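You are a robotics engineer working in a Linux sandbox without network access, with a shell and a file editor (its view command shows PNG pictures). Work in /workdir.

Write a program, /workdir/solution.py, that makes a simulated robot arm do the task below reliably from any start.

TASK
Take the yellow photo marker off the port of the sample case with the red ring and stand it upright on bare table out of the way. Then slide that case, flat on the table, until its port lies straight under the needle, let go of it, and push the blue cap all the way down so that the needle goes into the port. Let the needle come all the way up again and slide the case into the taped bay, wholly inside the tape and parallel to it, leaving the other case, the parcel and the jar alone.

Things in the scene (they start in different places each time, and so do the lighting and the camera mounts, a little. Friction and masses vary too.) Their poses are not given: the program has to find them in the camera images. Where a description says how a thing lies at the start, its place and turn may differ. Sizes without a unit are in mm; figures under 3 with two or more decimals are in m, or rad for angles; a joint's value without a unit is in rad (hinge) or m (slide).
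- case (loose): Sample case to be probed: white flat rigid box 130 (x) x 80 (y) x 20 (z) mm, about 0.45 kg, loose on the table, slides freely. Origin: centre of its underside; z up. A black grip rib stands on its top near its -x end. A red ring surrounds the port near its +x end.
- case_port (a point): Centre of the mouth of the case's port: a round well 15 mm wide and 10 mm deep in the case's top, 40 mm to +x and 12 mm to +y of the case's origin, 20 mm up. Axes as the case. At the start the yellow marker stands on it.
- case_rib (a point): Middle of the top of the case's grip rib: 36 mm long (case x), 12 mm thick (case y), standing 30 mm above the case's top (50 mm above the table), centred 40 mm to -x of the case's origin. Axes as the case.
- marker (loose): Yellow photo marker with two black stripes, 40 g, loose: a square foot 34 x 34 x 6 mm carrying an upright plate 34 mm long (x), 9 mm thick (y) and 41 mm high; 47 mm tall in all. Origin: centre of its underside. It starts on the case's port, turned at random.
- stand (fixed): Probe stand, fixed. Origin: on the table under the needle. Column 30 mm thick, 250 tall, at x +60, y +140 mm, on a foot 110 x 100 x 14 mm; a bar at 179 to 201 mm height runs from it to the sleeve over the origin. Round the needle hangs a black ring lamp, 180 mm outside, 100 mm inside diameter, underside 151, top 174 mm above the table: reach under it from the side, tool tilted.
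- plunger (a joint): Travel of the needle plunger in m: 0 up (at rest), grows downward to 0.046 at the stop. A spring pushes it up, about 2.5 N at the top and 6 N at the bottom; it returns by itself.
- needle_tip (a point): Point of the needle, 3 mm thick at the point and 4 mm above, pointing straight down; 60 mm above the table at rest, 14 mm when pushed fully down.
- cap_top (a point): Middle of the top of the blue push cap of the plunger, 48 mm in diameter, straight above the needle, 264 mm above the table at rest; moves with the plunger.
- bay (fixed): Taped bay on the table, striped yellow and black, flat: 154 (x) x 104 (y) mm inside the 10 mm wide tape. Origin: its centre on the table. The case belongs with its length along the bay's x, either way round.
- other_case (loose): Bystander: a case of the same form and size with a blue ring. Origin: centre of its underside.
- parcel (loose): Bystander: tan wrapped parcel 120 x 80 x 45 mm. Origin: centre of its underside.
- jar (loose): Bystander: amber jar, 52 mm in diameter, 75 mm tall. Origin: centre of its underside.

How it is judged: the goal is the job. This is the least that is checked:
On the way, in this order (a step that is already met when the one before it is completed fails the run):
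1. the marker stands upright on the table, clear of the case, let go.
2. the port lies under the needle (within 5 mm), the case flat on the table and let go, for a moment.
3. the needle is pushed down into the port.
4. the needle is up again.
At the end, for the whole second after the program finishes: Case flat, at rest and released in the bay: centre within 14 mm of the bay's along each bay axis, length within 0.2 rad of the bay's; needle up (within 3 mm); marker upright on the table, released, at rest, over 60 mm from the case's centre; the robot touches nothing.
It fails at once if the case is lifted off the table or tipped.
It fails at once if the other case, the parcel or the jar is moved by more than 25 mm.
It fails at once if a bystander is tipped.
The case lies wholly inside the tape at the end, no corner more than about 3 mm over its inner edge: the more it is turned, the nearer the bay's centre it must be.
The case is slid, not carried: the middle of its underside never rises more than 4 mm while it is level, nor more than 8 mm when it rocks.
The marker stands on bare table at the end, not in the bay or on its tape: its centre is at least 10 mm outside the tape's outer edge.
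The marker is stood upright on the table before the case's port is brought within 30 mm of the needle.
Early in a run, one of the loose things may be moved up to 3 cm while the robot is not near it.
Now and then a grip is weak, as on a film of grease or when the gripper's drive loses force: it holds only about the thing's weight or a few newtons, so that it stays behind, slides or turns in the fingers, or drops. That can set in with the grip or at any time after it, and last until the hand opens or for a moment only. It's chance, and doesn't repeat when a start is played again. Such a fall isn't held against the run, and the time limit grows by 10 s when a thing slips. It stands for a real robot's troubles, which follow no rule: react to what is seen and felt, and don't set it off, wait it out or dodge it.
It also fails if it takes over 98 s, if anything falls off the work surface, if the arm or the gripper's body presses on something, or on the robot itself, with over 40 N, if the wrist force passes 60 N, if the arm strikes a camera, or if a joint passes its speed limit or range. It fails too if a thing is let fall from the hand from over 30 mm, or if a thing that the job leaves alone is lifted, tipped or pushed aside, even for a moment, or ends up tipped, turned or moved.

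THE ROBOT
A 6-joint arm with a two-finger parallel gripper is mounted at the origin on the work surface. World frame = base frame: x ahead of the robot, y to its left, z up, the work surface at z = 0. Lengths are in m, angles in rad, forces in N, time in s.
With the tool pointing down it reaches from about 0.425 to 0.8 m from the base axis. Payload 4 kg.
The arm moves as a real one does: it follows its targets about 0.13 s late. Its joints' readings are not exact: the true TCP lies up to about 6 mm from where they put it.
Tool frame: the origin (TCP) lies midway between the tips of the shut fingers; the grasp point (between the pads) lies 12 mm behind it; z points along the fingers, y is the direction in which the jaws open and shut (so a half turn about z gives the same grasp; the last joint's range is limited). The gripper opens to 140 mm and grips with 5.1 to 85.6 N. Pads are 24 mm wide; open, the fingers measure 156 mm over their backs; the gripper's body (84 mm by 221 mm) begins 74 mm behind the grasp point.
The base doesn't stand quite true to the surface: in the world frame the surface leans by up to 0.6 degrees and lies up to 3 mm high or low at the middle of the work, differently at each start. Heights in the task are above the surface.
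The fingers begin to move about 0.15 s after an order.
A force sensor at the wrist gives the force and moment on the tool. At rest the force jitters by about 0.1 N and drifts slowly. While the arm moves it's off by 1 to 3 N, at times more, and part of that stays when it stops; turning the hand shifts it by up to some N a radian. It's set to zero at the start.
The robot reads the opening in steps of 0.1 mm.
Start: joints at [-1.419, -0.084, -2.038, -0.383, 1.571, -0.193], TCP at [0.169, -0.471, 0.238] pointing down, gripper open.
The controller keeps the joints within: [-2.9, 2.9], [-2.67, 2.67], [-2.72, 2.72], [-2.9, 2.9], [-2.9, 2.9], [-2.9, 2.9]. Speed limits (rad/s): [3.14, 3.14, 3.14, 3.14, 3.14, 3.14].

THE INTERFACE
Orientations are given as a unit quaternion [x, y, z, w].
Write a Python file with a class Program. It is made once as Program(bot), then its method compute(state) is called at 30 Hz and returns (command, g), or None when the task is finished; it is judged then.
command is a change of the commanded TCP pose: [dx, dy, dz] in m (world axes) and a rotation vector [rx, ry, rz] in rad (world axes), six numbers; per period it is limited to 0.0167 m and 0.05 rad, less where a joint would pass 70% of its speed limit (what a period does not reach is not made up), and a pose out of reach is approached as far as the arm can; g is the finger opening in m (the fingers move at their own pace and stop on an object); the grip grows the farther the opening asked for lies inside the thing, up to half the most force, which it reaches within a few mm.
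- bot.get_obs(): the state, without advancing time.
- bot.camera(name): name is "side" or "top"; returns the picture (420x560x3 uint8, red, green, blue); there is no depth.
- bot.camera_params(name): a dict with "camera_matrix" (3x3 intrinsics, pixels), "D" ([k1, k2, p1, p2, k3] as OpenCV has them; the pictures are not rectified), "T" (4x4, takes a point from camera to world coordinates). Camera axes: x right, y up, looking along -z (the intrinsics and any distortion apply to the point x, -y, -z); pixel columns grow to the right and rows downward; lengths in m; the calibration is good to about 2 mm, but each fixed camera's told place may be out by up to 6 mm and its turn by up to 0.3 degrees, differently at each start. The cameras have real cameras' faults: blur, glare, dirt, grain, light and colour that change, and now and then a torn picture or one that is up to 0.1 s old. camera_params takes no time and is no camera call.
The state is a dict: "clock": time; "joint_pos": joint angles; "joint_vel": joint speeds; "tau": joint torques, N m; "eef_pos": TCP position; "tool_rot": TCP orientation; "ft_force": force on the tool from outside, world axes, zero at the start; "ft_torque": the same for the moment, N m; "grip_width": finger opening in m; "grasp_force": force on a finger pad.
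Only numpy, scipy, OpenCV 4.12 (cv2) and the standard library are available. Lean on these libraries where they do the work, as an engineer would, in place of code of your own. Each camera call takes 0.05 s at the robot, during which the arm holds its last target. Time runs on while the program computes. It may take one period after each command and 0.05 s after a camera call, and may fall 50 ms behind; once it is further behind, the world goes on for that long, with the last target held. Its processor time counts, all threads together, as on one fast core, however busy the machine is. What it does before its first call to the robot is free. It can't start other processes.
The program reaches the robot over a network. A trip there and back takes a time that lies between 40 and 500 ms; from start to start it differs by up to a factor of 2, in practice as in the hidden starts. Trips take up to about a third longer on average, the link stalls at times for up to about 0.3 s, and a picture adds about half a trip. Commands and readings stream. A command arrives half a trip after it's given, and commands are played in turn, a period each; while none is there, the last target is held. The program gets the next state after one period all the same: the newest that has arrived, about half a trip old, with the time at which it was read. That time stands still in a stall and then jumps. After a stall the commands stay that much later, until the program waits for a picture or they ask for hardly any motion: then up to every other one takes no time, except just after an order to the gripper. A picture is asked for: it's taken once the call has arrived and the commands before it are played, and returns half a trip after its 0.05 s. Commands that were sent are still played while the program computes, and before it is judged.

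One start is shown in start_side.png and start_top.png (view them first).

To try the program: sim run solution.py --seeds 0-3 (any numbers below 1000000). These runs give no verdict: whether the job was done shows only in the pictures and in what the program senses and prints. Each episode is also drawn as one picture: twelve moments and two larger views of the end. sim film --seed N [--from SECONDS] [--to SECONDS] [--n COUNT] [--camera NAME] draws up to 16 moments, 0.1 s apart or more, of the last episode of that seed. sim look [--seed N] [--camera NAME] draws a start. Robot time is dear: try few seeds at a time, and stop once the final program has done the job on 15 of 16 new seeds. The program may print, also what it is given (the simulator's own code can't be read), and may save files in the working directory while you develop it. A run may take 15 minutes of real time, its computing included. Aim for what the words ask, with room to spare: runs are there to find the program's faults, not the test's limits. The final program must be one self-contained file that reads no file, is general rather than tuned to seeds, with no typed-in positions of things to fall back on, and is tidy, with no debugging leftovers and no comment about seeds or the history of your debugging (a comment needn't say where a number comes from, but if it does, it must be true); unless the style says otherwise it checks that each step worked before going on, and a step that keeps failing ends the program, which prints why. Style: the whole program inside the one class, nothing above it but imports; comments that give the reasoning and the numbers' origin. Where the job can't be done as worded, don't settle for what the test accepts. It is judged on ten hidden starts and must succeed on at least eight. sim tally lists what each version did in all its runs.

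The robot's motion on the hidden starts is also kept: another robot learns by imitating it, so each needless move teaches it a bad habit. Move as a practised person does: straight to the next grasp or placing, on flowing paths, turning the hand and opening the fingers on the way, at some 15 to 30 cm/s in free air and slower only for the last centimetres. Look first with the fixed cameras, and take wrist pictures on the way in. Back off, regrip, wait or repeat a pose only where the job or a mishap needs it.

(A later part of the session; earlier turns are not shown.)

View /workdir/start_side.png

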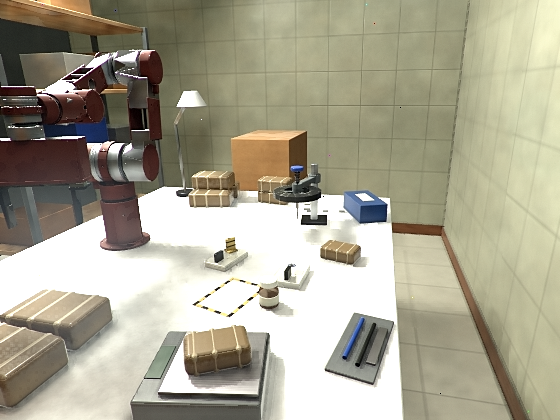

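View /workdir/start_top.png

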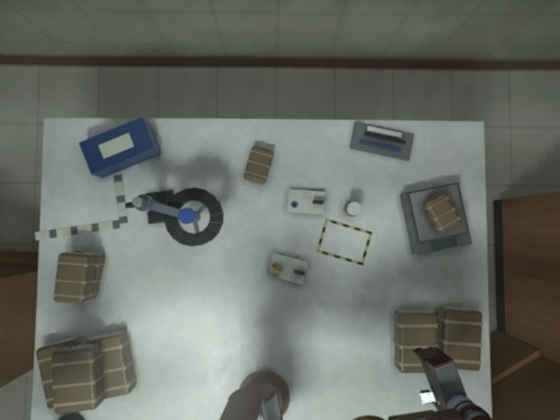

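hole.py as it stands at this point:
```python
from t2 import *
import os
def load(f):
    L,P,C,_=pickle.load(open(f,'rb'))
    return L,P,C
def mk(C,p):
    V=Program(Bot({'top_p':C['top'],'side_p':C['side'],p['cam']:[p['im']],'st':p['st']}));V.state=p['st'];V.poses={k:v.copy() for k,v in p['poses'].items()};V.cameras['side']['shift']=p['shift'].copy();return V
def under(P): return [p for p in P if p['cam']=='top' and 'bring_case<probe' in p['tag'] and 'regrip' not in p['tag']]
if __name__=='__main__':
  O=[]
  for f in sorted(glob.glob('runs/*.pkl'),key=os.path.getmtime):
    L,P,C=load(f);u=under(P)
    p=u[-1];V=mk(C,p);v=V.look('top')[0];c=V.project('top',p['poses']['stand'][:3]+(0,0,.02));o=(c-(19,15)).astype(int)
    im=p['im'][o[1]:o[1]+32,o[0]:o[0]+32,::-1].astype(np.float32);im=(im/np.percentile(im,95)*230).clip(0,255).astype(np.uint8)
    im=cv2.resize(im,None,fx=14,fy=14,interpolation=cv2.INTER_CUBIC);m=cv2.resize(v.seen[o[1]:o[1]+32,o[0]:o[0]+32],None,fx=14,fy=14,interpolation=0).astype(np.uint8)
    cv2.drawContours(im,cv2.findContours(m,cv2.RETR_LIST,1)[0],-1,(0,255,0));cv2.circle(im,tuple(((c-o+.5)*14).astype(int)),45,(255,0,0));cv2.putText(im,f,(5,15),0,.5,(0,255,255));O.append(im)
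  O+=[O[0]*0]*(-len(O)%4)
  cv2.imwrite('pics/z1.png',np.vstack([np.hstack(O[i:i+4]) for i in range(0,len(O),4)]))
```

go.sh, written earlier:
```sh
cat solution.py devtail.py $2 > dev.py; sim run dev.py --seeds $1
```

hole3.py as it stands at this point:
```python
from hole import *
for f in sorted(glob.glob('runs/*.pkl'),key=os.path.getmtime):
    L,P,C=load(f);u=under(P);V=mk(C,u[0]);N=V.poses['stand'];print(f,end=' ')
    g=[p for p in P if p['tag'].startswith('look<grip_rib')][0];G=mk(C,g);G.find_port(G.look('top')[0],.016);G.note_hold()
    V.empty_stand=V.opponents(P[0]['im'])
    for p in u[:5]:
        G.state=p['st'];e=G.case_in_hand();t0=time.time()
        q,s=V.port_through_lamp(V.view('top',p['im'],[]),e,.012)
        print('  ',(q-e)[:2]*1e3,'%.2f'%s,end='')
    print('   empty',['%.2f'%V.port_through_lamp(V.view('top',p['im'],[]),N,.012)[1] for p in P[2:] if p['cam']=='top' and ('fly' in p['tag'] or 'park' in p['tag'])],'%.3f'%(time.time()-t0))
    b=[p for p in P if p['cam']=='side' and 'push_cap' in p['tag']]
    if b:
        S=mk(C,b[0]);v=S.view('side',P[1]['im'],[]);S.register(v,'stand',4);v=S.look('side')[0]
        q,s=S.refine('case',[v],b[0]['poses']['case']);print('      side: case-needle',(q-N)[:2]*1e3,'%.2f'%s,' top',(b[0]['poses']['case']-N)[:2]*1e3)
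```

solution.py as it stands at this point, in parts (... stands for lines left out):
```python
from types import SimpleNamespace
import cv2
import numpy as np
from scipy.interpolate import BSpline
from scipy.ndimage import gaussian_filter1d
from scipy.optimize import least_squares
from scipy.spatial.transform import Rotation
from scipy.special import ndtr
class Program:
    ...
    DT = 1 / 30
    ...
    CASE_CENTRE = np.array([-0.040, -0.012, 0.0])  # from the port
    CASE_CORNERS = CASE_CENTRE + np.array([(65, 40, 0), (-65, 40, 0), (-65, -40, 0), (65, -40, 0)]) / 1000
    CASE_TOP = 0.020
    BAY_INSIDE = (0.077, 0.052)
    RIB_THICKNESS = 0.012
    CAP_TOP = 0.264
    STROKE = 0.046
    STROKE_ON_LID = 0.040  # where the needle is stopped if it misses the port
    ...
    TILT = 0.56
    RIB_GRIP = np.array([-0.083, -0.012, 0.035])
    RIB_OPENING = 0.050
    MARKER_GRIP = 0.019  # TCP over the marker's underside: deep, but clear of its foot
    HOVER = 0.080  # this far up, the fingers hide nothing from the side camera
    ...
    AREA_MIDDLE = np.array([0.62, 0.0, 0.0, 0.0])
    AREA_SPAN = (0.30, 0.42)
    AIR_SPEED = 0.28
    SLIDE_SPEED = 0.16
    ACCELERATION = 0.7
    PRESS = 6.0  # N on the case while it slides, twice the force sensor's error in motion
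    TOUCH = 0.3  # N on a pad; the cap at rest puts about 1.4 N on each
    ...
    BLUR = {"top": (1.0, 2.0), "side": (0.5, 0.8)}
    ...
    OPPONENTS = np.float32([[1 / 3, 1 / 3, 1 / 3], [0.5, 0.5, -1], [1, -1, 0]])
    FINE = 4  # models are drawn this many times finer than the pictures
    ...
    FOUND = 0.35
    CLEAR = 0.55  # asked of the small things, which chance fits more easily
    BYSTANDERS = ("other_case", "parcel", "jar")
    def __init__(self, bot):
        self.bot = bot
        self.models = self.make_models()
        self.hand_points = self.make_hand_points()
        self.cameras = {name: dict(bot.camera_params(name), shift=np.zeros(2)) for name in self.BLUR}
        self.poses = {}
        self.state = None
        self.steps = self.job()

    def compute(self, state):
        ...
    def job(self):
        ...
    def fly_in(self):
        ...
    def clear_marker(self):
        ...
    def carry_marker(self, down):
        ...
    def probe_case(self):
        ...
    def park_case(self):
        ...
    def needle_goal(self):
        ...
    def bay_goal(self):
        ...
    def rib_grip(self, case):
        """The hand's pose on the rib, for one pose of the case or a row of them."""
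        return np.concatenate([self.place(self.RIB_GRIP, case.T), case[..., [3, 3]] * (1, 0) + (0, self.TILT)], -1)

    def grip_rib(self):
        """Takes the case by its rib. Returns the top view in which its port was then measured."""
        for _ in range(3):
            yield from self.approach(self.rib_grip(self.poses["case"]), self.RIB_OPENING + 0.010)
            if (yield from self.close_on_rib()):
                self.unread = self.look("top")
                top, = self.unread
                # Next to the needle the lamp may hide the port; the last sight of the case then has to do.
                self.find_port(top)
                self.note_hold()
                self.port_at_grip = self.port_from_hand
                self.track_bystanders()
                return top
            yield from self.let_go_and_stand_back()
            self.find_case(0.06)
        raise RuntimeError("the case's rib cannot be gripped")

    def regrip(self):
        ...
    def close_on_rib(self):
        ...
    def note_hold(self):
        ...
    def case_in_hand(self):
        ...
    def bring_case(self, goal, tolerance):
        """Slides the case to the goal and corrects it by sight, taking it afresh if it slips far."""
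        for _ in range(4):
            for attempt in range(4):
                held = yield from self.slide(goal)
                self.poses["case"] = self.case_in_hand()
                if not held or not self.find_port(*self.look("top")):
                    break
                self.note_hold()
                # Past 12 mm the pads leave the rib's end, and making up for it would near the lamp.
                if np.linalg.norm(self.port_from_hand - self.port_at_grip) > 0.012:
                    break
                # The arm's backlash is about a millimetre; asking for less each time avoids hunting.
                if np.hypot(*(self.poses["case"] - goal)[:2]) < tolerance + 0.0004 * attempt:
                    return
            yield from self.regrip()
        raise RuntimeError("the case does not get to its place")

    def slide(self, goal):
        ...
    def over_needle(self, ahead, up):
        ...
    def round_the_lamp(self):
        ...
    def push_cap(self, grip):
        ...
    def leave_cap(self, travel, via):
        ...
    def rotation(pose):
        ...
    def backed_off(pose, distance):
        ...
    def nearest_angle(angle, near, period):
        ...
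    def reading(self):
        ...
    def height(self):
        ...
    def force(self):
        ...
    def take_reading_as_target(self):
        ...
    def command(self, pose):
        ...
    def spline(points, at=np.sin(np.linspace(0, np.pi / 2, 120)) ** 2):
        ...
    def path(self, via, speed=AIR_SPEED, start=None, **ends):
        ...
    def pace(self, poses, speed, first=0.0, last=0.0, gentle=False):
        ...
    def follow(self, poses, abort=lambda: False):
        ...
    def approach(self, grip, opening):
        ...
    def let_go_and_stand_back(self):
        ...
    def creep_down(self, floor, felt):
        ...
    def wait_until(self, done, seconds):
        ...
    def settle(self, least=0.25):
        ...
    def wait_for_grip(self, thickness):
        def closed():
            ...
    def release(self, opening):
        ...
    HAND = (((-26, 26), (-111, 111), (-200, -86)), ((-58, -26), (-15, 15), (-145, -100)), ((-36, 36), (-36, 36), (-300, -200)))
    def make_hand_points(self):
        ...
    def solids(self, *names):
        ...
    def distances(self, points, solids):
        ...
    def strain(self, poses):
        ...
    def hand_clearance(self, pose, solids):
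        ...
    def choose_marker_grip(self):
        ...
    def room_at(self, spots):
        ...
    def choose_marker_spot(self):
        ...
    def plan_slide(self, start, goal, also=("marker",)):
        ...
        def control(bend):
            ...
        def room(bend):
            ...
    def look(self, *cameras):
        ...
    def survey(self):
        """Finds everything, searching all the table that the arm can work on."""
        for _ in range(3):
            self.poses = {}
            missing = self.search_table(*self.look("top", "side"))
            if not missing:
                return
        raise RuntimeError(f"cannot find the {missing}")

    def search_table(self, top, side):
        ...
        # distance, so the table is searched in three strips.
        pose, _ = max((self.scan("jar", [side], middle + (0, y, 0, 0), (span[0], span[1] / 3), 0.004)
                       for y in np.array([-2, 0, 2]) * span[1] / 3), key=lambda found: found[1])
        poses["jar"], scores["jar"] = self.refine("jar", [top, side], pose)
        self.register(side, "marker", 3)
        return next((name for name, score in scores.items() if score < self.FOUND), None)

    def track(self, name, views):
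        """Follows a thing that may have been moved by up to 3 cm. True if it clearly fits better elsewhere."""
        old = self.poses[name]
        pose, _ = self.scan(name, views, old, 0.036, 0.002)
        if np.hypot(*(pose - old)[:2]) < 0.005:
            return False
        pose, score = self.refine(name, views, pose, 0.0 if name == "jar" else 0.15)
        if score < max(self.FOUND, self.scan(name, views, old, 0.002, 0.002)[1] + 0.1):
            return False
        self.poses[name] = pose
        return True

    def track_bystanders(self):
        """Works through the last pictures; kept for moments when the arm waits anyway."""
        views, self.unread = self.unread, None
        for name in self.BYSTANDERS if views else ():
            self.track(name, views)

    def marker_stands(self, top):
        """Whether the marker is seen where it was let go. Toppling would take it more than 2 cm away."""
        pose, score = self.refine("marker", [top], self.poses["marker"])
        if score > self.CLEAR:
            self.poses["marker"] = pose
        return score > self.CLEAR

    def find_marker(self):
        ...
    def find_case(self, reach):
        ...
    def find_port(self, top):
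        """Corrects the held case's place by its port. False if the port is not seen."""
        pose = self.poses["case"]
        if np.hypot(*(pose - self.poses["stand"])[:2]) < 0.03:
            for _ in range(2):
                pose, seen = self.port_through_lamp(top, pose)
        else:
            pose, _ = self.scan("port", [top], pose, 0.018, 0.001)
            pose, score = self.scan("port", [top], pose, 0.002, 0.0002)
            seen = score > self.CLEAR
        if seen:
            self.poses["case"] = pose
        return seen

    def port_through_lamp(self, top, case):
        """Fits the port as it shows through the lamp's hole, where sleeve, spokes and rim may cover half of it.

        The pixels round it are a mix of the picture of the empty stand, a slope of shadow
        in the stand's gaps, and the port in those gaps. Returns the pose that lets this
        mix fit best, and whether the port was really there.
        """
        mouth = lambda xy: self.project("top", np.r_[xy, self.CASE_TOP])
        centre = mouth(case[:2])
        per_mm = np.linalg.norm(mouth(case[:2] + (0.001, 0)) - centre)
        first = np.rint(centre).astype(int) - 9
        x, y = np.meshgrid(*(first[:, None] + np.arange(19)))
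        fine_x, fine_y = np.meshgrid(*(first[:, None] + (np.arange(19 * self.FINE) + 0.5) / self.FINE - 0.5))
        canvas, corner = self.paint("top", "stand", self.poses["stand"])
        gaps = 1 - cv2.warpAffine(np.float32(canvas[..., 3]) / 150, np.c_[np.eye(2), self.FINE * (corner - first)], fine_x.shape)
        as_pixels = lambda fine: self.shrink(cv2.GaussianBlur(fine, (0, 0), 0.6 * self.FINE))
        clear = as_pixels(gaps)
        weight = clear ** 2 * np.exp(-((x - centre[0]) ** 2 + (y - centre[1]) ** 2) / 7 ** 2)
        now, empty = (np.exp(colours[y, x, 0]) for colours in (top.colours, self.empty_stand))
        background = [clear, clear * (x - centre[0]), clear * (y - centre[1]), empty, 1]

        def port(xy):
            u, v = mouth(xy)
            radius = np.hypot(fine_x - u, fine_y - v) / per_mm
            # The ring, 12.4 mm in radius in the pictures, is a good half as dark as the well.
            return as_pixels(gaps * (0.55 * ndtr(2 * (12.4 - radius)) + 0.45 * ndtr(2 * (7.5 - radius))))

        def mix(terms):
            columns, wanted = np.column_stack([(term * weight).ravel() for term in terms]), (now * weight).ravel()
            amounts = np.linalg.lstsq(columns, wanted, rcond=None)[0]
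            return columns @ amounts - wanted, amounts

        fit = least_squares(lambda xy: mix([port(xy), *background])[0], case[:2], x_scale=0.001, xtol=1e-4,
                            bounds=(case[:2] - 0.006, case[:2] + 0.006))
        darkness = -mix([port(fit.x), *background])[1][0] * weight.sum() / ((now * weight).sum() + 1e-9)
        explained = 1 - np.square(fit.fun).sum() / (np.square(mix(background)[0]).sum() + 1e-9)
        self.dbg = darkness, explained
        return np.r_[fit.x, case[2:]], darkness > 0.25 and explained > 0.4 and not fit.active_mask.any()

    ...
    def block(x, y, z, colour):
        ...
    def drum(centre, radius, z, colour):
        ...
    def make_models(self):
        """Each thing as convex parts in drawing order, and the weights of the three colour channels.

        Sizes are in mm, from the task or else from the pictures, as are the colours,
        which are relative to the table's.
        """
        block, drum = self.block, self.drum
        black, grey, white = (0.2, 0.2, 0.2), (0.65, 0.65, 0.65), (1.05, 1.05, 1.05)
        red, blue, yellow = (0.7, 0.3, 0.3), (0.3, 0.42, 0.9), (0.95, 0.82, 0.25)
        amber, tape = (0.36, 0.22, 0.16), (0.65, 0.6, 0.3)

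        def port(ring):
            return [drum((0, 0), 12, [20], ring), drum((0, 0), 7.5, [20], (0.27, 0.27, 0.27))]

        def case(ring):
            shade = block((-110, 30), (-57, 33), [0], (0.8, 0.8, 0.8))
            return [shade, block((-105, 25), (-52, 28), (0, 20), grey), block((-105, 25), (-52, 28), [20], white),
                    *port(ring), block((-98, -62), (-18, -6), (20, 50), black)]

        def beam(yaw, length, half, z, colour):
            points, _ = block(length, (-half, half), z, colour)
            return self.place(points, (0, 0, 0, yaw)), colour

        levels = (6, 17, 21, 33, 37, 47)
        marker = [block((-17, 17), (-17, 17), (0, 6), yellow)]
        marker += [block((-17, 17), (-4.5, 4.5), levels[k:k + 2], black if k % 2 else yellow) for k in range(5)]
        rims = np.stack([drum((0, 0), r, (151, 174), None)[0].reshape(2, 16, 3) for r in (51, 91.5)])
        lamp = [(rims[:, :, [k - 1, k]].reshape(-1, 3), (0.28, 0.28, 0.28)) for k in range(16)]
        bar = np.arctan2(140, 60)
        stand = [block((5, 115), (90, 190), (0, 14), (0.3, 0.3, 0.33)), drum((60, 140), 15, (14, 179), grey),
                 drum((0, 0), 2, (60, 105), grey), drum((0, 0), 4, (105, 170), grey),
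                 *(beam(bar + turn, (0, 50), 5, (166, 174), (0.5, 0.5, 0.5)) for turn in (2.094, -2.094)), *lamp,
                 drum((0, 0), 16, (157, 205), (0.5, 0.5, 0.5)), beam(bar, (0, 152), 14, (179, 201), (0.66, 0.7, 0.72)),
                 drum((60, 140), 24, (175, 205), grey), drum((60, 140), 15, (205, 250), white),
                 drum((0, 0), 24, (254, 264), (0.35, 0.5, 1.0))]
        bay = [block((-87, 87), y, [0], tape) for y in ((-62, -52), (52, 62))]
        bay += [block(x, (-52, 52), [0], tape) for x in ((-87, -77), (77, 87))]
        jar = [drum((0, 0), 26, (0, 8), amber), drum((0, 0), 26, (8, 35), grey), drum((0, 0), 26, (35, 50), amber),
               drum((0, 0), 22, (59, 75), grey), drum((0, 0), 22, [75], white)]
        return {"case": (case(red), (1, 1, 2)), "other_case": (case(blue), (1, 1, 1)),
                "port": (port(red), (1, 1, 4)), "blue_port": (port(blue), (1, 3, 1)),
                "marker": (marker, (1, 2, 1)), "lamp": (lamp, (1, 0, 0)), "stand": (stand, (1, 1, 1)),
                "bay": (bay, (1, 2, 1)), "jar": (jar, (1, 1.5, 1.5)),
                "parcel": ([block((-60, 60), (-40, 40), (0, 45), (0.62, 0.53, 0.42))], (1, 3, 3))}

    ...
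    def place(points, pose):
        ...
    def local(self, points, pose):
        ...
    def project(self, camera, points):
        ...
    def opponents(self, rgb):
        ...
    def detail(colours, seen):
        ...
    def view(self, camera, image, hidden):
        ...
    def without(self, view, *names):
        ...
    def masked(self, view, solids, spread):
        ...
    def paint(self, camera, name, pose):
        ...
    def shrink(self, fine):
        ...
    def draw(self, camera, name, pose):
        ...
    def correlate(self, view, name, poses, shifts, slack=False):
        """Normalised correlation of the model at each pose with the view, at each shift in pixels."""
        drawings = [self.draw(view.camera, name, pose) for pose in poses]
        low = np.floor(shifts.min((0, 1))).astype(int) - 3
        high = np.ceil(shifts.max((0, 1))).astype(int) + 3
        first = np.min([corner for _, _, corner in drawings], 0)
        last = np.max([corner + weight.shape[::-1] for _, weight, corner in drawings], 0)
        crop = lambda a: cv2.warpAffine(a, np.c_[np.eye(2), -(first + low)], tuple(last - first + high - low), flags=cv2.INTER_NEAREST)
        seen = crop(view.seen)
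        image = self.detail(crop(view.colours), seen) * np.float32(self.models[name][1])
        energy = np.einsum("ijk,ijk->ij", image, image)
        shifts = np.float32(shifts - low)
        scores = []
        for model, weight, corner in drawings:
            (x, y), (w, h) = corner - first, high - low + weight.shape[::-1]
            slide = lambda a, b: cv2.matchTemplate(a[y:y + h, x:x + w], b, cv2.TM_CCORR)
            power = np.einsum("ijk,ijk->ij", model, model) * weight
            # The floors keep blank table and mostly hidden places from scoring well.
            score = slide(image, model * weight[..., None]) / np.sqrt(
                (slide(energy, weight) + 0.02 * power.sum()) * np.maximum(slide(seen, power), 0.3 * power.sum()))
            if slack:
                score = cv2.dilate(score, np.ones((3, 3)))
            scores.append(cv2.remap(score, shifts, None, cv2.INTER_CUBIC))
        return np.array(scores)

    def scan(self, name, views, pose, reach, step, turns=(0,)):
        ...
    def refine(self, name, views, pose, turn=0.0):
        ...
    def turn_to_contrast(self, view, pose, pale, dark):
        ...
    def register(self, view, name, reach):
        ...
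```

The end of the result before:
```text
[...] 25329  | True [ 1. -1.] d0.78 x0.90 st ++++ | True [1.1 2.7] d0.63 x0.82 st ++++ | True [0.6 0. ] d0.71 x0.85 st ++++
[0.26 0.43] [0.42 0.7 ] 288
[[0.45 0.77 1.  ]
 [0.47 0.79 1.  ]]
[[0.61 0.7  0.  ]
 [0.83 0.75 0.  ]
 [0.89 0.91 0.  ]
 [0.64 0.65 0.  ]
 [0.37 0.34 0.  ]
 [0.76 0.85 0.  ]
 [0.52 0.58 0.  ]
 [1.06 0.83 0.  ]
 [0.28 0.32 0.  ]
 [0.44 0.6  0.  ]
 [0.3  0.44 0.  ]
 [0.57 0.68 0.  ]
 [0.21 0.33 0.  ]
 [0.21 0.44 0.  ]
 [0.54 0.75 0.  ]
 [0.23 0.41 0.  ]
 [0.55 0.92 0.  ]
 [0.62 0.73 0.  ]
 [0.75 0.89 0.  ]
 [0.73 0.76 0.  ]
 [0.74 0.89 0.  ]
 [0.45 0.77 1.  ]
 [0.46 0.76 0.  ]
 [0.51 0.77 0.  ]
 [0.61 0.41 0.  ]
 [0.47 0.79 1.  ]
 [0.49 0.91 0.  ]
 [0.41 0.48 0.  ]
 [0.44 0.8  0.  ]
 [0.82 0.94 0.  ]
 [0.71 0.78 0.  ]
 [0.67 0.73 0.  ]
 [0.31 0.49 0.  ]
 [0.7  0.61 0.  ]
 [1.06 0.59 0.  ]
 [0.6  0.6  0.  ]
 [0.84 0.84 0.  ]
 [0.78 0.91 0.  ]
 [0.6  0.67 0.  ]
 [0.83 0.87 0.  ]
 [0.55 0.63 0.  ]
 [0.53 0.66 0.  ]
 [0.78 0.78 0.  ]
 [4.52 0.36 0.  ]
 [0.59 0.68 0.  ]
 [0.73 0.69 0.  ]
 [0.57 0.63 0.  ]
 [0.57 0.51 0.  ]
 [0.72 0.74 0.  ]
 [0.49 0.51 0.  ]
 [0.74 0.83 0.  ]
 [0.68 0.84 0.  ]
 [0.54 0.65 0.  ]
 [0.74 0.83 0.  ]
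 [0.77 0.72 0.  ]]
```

```bash
cd /workdir; cat > hole8.py <<'E'
from hole import *
R=[]
for f in glob.glob('runs/*.pkl')+glob.glob('old/*.pkl'):
    L,P,C=load(f);u=under(P);V=mk(C,u[0]);V.empty_stand=V.opponents(P[0]['im']);R.append((f,V,[(V.view('top',p['im'],[]),p['poses']['case']) for p in u[:2]]))
def ev(sr=16,sz=157,sw=5,kz=166,nr=2,rr=4,rz=105):
    X=[];o=''
    for f,V,U in R:
        m=V.models['stand'][0];bar=np.arctan2(140,60)
        m[2]=V.drum((0,0),nr,(60,rz),m[2][1]);m[3]=V.drum((0,0),rr,(rz,170),m[2][1]);m[22]=V.drum((0,0),sr,(sz,205),m[22][1])
        for k,t in((4,2.094),(5,-2.094)): m[k]=(V.place(V.block((0,50),(-sw,sw),(kz,kz+8),0)[0],(0,0,0,bar+t)),m[k][1])
        for v,e in U:
            V.poses['case']=e.copy();V.find_port(v);X.append(np.log(1-V.dbg[1]))
            if '48222' in f: o+=' %s d%.2f x%.2f'%((V.poses['case']-e)[:2]*1e3,*V.dbg)
    return '%.3f'%np.mean(X),o
print(ev())
for k,vs in dict(sr=(13,14.5,17.5),sz=(150,164,170),sw=(3.5,4.2,6),kz=(158,172),nr=(1.2,2.6),rr=(3,5)).items():
    for v in vs: print(k,v,*ev(**{k:v}))
E
python3 hole8.py
```

```text
('-2.140', ' [ 1.4 -2.3] d0.42 x0.60 [-1.3 -3.2] d0.26 x0.43')
sr 13 -2.110  [ 2.3 -2.4] d0.43 x0.57 [0. 0.] d0.26 x0.38
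sr 14.5 -2.124  [ 1.9 -2.3] d0.42 x0.58 [0. 0.] d0.25 x0.39
sr 17.5 -2.165  [ 0.6 -2. ] d0.43 x0.65 [-2.3 -2.6] d0.26 x0.50
sz 150 -2.159  [ 0.9 -2.2] d0.43 x0.63 [-1.8 -2.9] d0.26 x0.47
sz 164 -2.134  [ 1.8 -2.3] d0.42 x0.58 [0. 0.] d0.25 x0.40
sz 170 -2.128  [ 2.1 -2.4] d0.42 x0.57 [0. 0.] d0.25 x0.38
sw 3.5 -2.093  [ 0.4 -3.4] d0.37 x0.52 [0. 0.] d0.24 x0.38
sw 4.2 -2.116  [ 0.8 -3. ] d0.38 x0.54 [0. 0.] d0.25 x0.41
sw 6 -2.171  [ 1.6 -1.8] d0.47 x0.64 [-0.8 -2.8] d0.27 x0.46
kz 158 -2.160  [ 1.1 -2.3] d0.43 x0.59 [-1.2 -2.8] d0.28 x0.45
kz 172 -2.123  [ 1.  -2.9] d0.39 x0.56 [0. 0.] d0.24 x0.41
nr 1.2 -2.069  [ 1.5 -2.2] d0.42 x0.59 [-1.2 -3.3] d0.25 x0.42
nr 2.6 -2.187  [ 1.3 -2.3] d0.43 x0.61 [-1.3 -3.2] d0.26 x0.44
rr 3 -2.140  [ 1.4 -2.3] d0.42 x0.60 [-1.3 -3.2] d0.26 x0.43
rr 5 -2.141  [ 1.4 -2.3] d0.42 x0.60 [-1.3 -3.2] d0.26 x0.43
```

```bash
cd /workdir; python3 - <<'E'
s=open('solution.py').read()
def sub(a,b,new):
    global s
    i=s.index(a);j=s.index(b,i);s=s[:i]+new+s[j:]
def rep(a,b):
    global s
    assert a in s,a
    s=s.replace(a,b)
rep("drum((0, 0), 16, (157, 205)","drum((0, 0), 17.5, (155, 205)")
rep("(0, 50), 5, (166, 174)","(0, 50), 6, (162, 170)")
rep("drum((0, 0), 2, (60, 105)","drum((0, 0), 2.5, (60, 105)")
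rep('''        pose = self.poses["case"]
        if np.hypot(*(pose - self.poses["stand"])[:2]) < 0.03:
            for _ in range(2):
                pose, seen = self.port_through_lamp(top, pose)
        else:
            pose, _ = self.scan("port", [top], pose, 0.018, 0.001)
''','''        pose = reckoned = self.poses["case"]
        if np.hypot(*(pose - self.poses["stand"])[:2]) < 0.03:
            for _ in range(2):
                pose, explained = self.port_through_lamp(top, pose)
            seen = explained > 0.4
            # A clear sight explains 0.7 to 0.95. A poorer one is no better than the arm's reckoning, about 2 mm.
            if explained < 0.7 and np.linalg.norm(pose - reckoned) < 0.005:
                pose = (pose + reckoned) / 2
        else:
            pose, _ = self.scan("port", [top], pose, 0.018, 0.001)
''')
rep('''mix fit best, and whether the port was really there.''','''mix fit best, and the share of the misfit that the port explains (0 if it is no port).''')
rep('''        self.dbg = darkness, explained
        return np.r_[fit.x, case[2:]], darkness > 0.25 and explained > 0.4 and not fit.active_mask.any()''','''        return np.r_[fit.x, case[2:]], explained if darkness > 0.2 and not fit.active_mask.any() else 0.0''')
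rep('''                held = yield from self.slide(goal)
                self.poses["case"] = self.case_in_hand()
                if not held or not self.find_port(*self.look("top")):
                    break
''','''                far = np.hypot(*(self.poses["case"] - goal)[:2]) > 0.015
                held = yield from self.slide(goal)
                self.poses["case"] = self.case_in_hand()
                # Over a short way the arm's reckoning will do if the port is hidden; the next step checks it.
                if not held or (not self.find_port(*self.look("top")) and far):
                    break
''')
rep('''                # Next to the needle the lamp may hide the port; the last sight of the case then has to do.
                self.find_port(top)
                self.note_hold()
''','''                seen = self.find_port(top)
                self.note_hold()
                if seen:
                    # The jaws have centred the rib, which shows how far camera and arm differ sideways.
                    self.grip_from_port[1] = -self.port_from_hand[1]
''')
rep("self.place(self.RIB_GRIP, case.T)","self.place(self.grip_from_port, case.T)")
rep('''        self.poses = {}
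        self.state = None
''','''        self.poses = {}
        self.grip_from_port = self.RIB_GRIP.copy()
        self.state = None
''')
sub('    def track(self','    def marker_stands','''    def track(self, name, views):
        """Follows a thing that may have been moved by up to 3 cm. True if it clearly fits better elsewhere."""
        old = self.poses[name]
        pose, _ = self.scan(name, views, old, 0.036, 0.002)
        if np.hypot(*(pose - old)[:2]) < 0.005:
            return False
        pose, score = self.refine(name, views, pose, 0.0 if name == "jar" else 0.15)
        # The arm may hide it from one camera, but the other must then see it well.
        if (np.hypot(*(pose - old)[:2]) > 0.042 or score < self.scan(name, views, old, 0.002, 0.002)[1] + 0.1
                or max(self.scan(name, [view], pose, 0.008, 0.002)[1] for view in views) < self.CLEAR):
            return False
        self.poses[name] = pose
        return True

    def track_bystanders(self):
        """Works through the last pictures; kept for moments when the arm waits anyway."""
        views, self.unread = [self.without(view, "case", "marker") for view in self.unread], []
        for name in self.BYSTANDERS if views else ():
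            self.track(name, views)

''')
rep("0.3 * power.sum()","0.5 * power.sum()")
open('solution.py','w').write(s)
E
cat > t9.py <<'E'
from hole import *
rng=np.random.default_rng(0);from collections import defaultdict
S=defaultdict(list)
for f in glob.glob('runs/*.pkl')+glob.glob('old/*.pkl'):
    L,P,C=load(f);P0=[q for q in P if len(q['poses'])][0]['poses']
    for tag,cams in(('fly_in',2),('look<grip_rib',1),('push_cap',2)):
        ps=[p for p in P if tag in p['tag']][:cams]
        if not ps: continue
        V=mk(C,ps[-1]);V.bot.d.update({p['cam']:[p['im']] for p in ps});views=V.look(*[p['cam'] for p in ps]);base={k:v.copy() for k,v in V.poses.items()}
        for n in V.BYSTANDERS+(('marker','case') if tag=='fly_in' else ()):
            true=P0[n] if n in V.BYSTANDERS else base[n]
            vs=[V.without(v,*(('case','marker') if n in V.BYSTANDERS else ('marker',) if n=='case' else ())) for v in views]
            V.poses[n]=true.copy();S[tag,n,'false'].append(V.track(n,vs))
            if S[tag,n,'false'][-1]: print('false',f,tag,n,(V.poses[n]-true)*1e3)
            for k in range(2):
                a=rng.uniform(0,6.28);V.poses[n]=true+np.r_[rng.uniform(.015,.03)*np.r_[np.cos(a),np.sin(a)],0,rng.uniform(-.1,.1)];r=V.track(n,vs);e=np.hypot(*(V.poses[n]-true)[:2])
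                S[tag,n,'found'].append(r and e<.008);S[tag,n,'wrong'].append(r and e>=.008)
            V.poses[n]=true.copy()
for k in S: print(k,sum(S[k]),len(S[k]),end='\n' if k[2]=='wrong' else ' ')
E
python3 t9.py
```

```text
('fly_in', 'other_case', 'false') 0 18 ('fly_in', 'other_case', 'found') 35 36 ('fly_in', 'other_case', 'wrong') 0 36
('fly_in', 'parcel', 'false') 0 18 ('fly_in', 'parcel', 'found') 36 36 ('fly_in', 'parcel', 'wrong') 0 36
('fly_in', 'jar', 'false') 0 18 ('fly_in', 'jar', 'found') 36 36 ('fly_in', 'jar', 'wrong') 0 36
('fly_in', 'marker', 'false') 0 18 ('fly_in', 'marker', 'found') 36 36 ('fly_in', 'marker', 'wrong') 0 36
('fly_in', 'case', 'false') 0 18 ('fly_in', 'case', 'found') 30 36 ('fly_in', 'case', 'wrong') 4 36
('look<grip_rib', 'other_case', 'false') 0 18 ('look<grip_rib', 'other_case', 'found') 28 36 ('look<grip_rib', 'other_case', 'wrong') 0 36
('look<grip_rib', 'parcel', 'false') 0 18 ('look<grip_rib', 'parcel', 'found') 36 36 ('look<grip_rib', 'parcel', 'wrong') 0 36
('look<grip_rib', 'jar', 'false') 0 18 ('look<grip_rib', 'jar', 'found') 36 36 ('look<grip_rib', 'jar', 'wrong') 0 36
('push_cap', 'other_case', 'false') 0 17 ('push_cap', 'other_case', 'found') 34 34 ('push_cap', 'other_case', 'wrong') 0 34
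('push_cap', 'parcel', 'false') 0 17 ('push_cap', 'parcel', 'found') 34 34 ('push_cap', 'parcel', 'wrong') 0 34
('push_cap', 'jar', 'false') 0 17 ('push_cap', 'jar', 'found') 34 34 ('push_cap', 'jar', 'wrong') 0 34
```

```bash
cd /workdir; mv runs/* old/; cat > inj.py <<'E'
_P2=Program
class Program(_P2):
    """Fault injection: loosens the commanded opening once per kind."""
    def __init__(s,bot):
        super().__init__(bot);s.k=int(s.fn[14:-4]);s.cnt={};s.loose=None;s.done=set();s.lie=None
    def survey(s):
        super().survey()
        if 'shift' in FAULTS:
            a=s.k;d=.028*np.r_[np.cos(a),np.sin(a),0,0];s.poses['marker']=s.poses['marker']+d;s.poses['case']=s.poses['case']+d;print('  INJ shift',d.round(3))
    def push_cap(s,g):
        r=yield from super().push_cap(g);return r
    def release(s,o):
        if 'miss' in FAULTS and 'miss' not in s.done and np.hypot(*(s.poses['case']-s.poses['stand'])[:2])<.003:
            s.done.add('miss');print('  INJ miss');yield from s.follow(s.path([s.target+(.006,-.008,0,0,0)],.03));yield from s.settle()
        yield from super().release(o)
    def compute(s,st):
        c=super().compute(st)
        if c is None: return c
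        tag=s.log[-1]['tag'];s.cnt[tag]=s.cnt.get(tag,0)+1
        if tag=='carry_marker' and 'drop' in FAULTS and 'drop' not in s.done and s.cnt[tag]>=DROP[s.k%len(DROP)]:
            s.done.add('drop');s.loose=.0105;print('  INJ drop at step',s.cnt[tag],st['clock'])
        if tag=='slide' and 'rib' in FAULTS:
            k='rib2' if hasattr(s,'bottom') else 'rib1';s.cnt[k]=s.cnt.get(k,0)+1
            if k not in s.done and s.cnt[k]>=5+s.k%40: s.done.add(k);s.loose=.0135;s.t0=st['clock'];print('  INJ',k,st['clock'])
        if s.loose==.0135 and st['clock']>s.t0+.55: s.loose=None
        if s.opening>.02: s.loose=None
        return c[0],(s.loose or c[1])
E
(echo "FAULTS=('drop','rib');DROP=(1,5,8,11,14)"; cat inj.py) > i1.py; (echo "FAULTS=('shift','miss')"; cat inj.py) > i2.py; sh go.sh 20-23 i1.py; sh go.sh 24-25 i2.py
```

```text
seed 20: ran (40.21 s, 0.38 s of it while the program computed)
  peaks : {'wrist_N': 26.21, 'joint_speed': 0.36}
    log 48222.pkl
      INJ drop at step 8 6.2333
    The marker is not held; looking for it.
      8.8 marker found [ 0.453 -0.113  0.     1.674] 0.46
      15.5 port d [0. 0.] 0.95 goal [-180.7   42.1]
      15.5 marker [ 3.  -1.5] 0.72
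      INJ rib1 16.3417
      17.7 slide True Fz -3.0..7.3 gf min 0 dz -1.8
      18.0 port d [ 1.2 -6.7] 0.72 goal [ 0.3 -6.7]
      18.8 port d [ 1.8 -1. ] 0.72 goal [ 2.1 -0.4]
      19.5 port d [-1.2 -0.5] 0.72 goal [-1.1 -0.1]
      24.8 travel 47.1
      INJ rib2 28.825
      30.5 slide True Fz -1.7..9.9 gf min 0 dz -2.1
      30.8 port d [0. 0.] 0.20 goal [-0.3  0.5]
    The case is not held as it should be; taking it afresh.
      32.6 case d [-29.  134.5   0.   89.5] 0.78
      35.3 port d [2.6 0.6] 0.93 goal [  32.5 -127.2]
      37.0 slide True Fz 4.1..8.8 gf min 43 dz -0.9
      37.2 port d [ 1.  -1.6] 0.92 goal [ 2.5 -2.5]
      38.8 case d [-1.5  0.   0.   9.2] 0.55
    Done.
seed 21: ran (10.87 s, 0.49 s of it while the program computed)
  peaks : {'wrist_N': 3.8, 'joint_speed': 0.35}
    log 18946.pkl
      4.5 track case False [-2.8  0.   0.  76.2] 0.41 vs 0.42
      INJ drop at step 5 6.25
    The marker is not held; looking for it.
      9.4 marker found [0.523 0.023 0.    1.477] 0.50
    Stopped: the marker is not seen standing anywhere
seed 22: ran (11.28 s, 0.4 s of it while the program computed)
  peaks : {'wrist_N': 1.65, 'joint_speed': 0.4}
    log 40370.pkl
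      INJ drop at step 1 5.85
    The marker is not held; looking for it.
      9.9 marker found [0.476 0.015 0.    1.277] 0.24
    Stopped: the marker is not seen standing anywhere
seed 23: ran (10.74 s, 0.64 s of it while the program computed)
  peaks : {'wrist_N': 3.58, 'joint_speed': 0.5}
    log 59602.pkl
      INJ drop at step 8 6.0833
    The marker is not held; looking for it.
      9.3 marker found [0.545 0.003 0.    0.91 ] 0.44
    Stopped: the marker is not seen standing anywhere
4 run
seed 24: ran (29.79 s, 0.34 s of it while the program computed)
  peaks : {'wrist_N': 32.63, 'joint_speed': 0.45}
    log 1989.pkl
      INJ shift [-0.026 -0.01   0.     0.   ]
      3.9 track marker True [23.5  8.2  0.  96.4] 0.67 vs 0.74
      10.5 case d [  5.5   0.5   0.  -51.5] 0.79
      12.4 port d [-2.8  2.8] 0.92 goal [ -53.9 -155.9]
      12.4 marker [0.5 0.3] 0.72
      14.2 slide True Fz 8.1..10.4 gf min 43 dz 0.6
      14.3 port d [ 3.  -0.7] 0.72 goal [ 3.2 -0.3]
      14.9 port d [-1.4  0.3] 0.72 goal [-0.9  1.5]
      INJ miss
      20.0 travel 46.0
      25.8 slide True Fz 2.4..9.0 gf min 43 dz -0.1
      26.0 port d [0.4 4.4] 0.92 goal [0.2 8.3]
      26.8 port d [-0.2  0. ] 0.93 goal [-0.2  0.2]
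      28.4 case d [-1.2  0.3  0.   2.6] 0.63
    Done.
seed 25: ran (40.4 s, 0.42 s of it while the program computed)
  peaks : {'wrist_N': 20.97, 'joint_speed': 0.37}
    log 94795.pkl
      INJ shift [0.023 0.015 0.    0.   ]
      4.4 track marker True [-24.  -14.5   0.    9.3] 0.80 vs 0.76
      10.9 case d [  2.8   0.    0.  -19.2] 0.70
      12.8 port d [-0.8 -0.4] 0.91 goal [ -6.9 123.6]
      12.8 marker [-4.5 -4.8] 0.76
      15.3 slide True Fz 0.7..7.0 gf min 43 dz -1.3
      15.5 port d [ 0.1 -0.9] 0.76 goal [ 0.1 -0.9]
      INJ miss
      20.4 travel 41.4
    The needle stopped after 41 mm, beside the port.
      22.8 case d [  3.8  -5.8   0.  -15.3] 0.72
      24.7 port d [ 0.2 -1.1] 0.77 goal [ 4.1 -7.8]
      25.4 port d [0.5 0.9] 0.83 goal [0.9 1.3]
      26.0 port d [ 0.3 -0.1] 0.83 goal [-0.1  1.5]
      30.7 travel 46.2
      37.4 slide True Fz 6.1..11.8 gf min 43 dz 1.6
      37.5 port d [-0.6  0.4] 0.88 goal [-0.4  1.8]
      39.0 case d [-2.   1.3  0.  -2.4] 0.62
    Done.
2 run
```

```bash
cd /workdir; cat > fm.py <<'E'
from hole import *
O=[]
for f in sys.argv[1:]:
    L,P,C=load('runs/%s.pkl'%f);ps=[p for p in P if 'find_marker' in p['tag']][:2];V=mk(C,ps[1]);V.bot.d.update({p['cam']:[p['im']] for p in ps});views=V.look('top','side')
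    for z in(0,.02):
        p,s=V.scan('marker',views,np.r_[V.poses['marker'][:2],z,0],.15,.003,np.arange(8)*np.pi/8);p,s=V.refine('marker',views,p,.2);print(f,z,p*1e3,'%.2f'%s,['%.2f'%V.scan('marker',[v],p,.008,.002)[1] for v in views])
    r=[]
    for p,v in zip(ps,views):
        c=V.project(p['cam'],V.poses['marker'][:3]).astype(int);im=p['im'][:,:,::-1].copy();im=(255*(im/255)**.8).astype(np.uint8);im[...,0]=np.where(v.seen>0,im[...,0],im[...,0]//2+90)
        r.append(cv2.resize(im[c[1]-50:c[1]+40,c[0]-45:c[0]+45],None,fx=5,fy=5,interpolation=cv2.INTER_CUBIC))
    O.append(np.vstack(r))
cv2.imwrite('pics/z1.png',np.hstack(O))
E
python3 fm.py 48222 18946 40370 59602; python3 - <<'E'
import pickle,numpy as np
L=pickle.load(open('/workdir/runs/48222.pkl','rb'))[0]
print([(round(l['clock'],1),round(l['grip_width']*1e3,1),round(l['grasp_force']),round(l['eef_pos'][1]*1e3)) for l in L[::3] if 28.7<l['clock']<31])
E
```

View /workdir/pics/z1.png

```text
48222 0 [ 452.8 -112.6    0.  1673.8] 0.75 ['0.77', '0.75']
48222 0.02 [ 452.3 -113.6   20.  1546.3] 0.46 ['0.76', '0.17']
18946 0 [ 481.3   24.2    0.  2077.2] 0.49 ['0.77', '0.23']
18946 0.02 [ 483.    22.7   20.  1397.8] 0.50 ['0.78', '0.23']
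40370 0 [ 461.4   33.9    0.  1930. ] 0.32 ['0.21', '0.43']
40370 0.02 [ 465.4   24.9   20.  1910.9] 0.25 ['0.20', '0.33']
59602 0 [ 516.3   12.1    0.  1189. ] 0.50 ['0.59', '0.40']
59602 0.02 [514.8   9.8  20.  318.7] 0.43 ['0.60', '0.26']
[(28.8, 11.7, 43, 37), (28.8, 11.7, 43, 23), (28.9, 11.7, 43, 8), (29.1, 11.7, 43, -10), (29.2, 12.0, 5, -26), (29.3, 13.3, 0, -44), (29.3, 13.4, 0, -54), (29.4, 13.4, 0, -60), (29.6, 13.6, 0, -89), (29.7, 13.6, 0, -99), (29.8, 13.6, 0, -101), (29.9, 13.6, 0, -118), (30.0, 13.6, 0, -134), (30.0, 8.7, 0, -144), (30.1, 1.3, 0, -154), (30.1, 1.3, 0, -154), (30.4, 0.5, 0, -166), (30.5, 0.5, 0, -168), (30.8, 0.5, 0, -168), (30.9, 0.5, 0, -169)]
```

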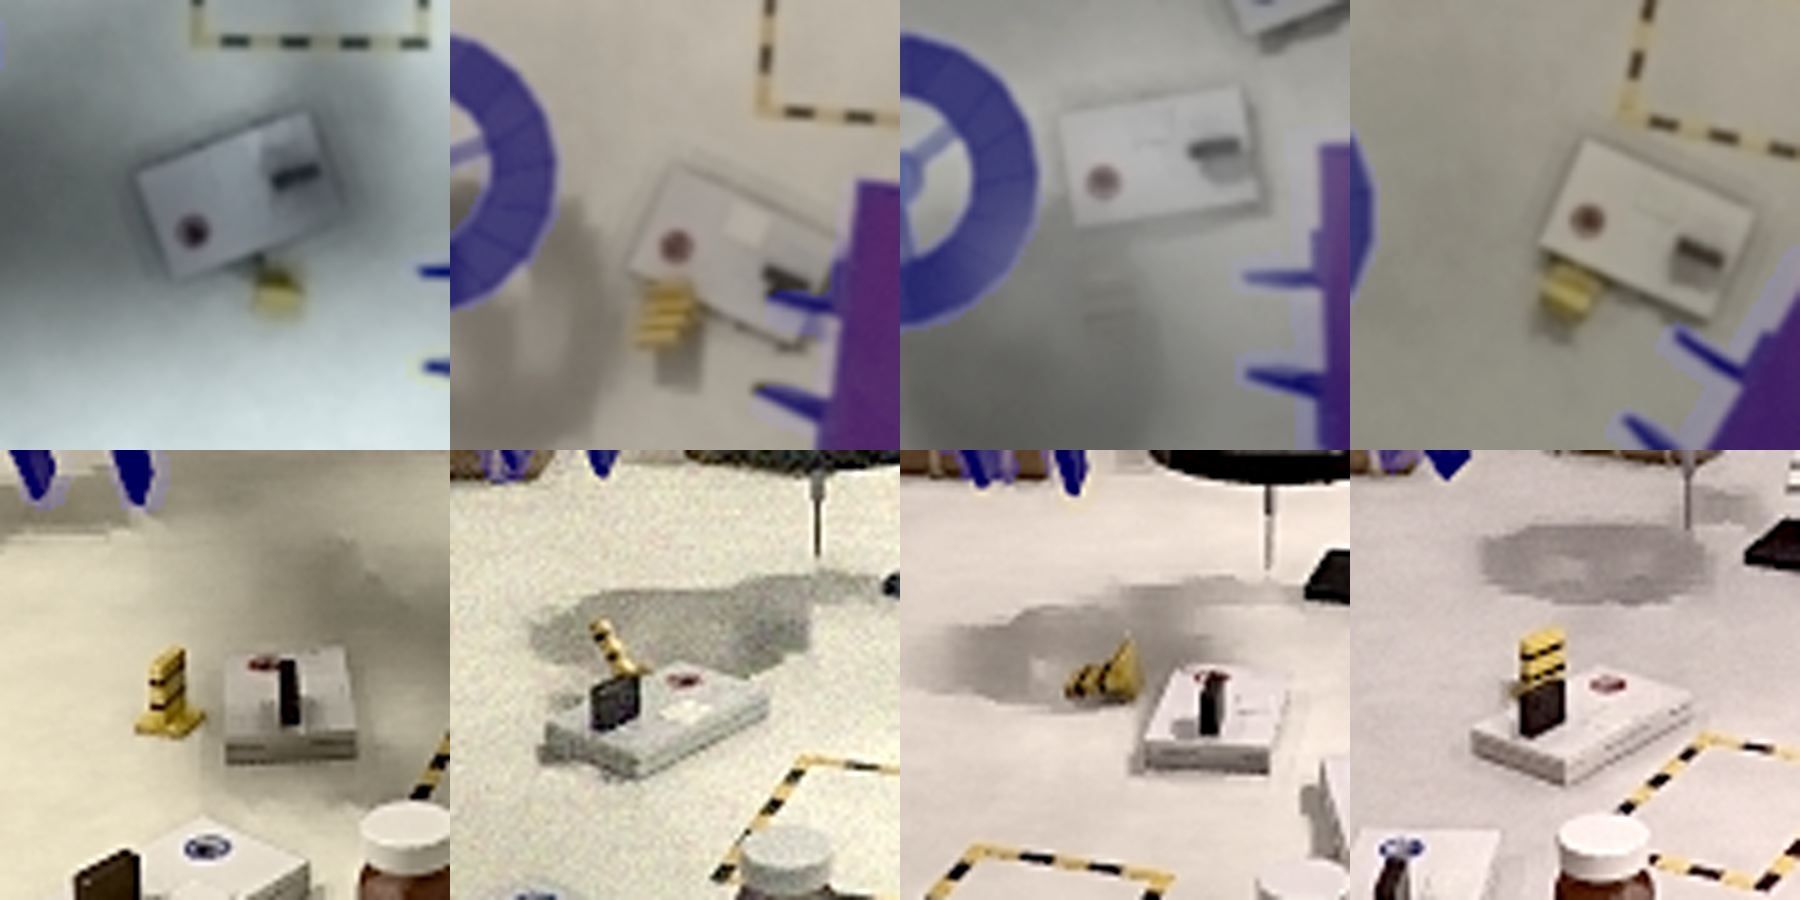

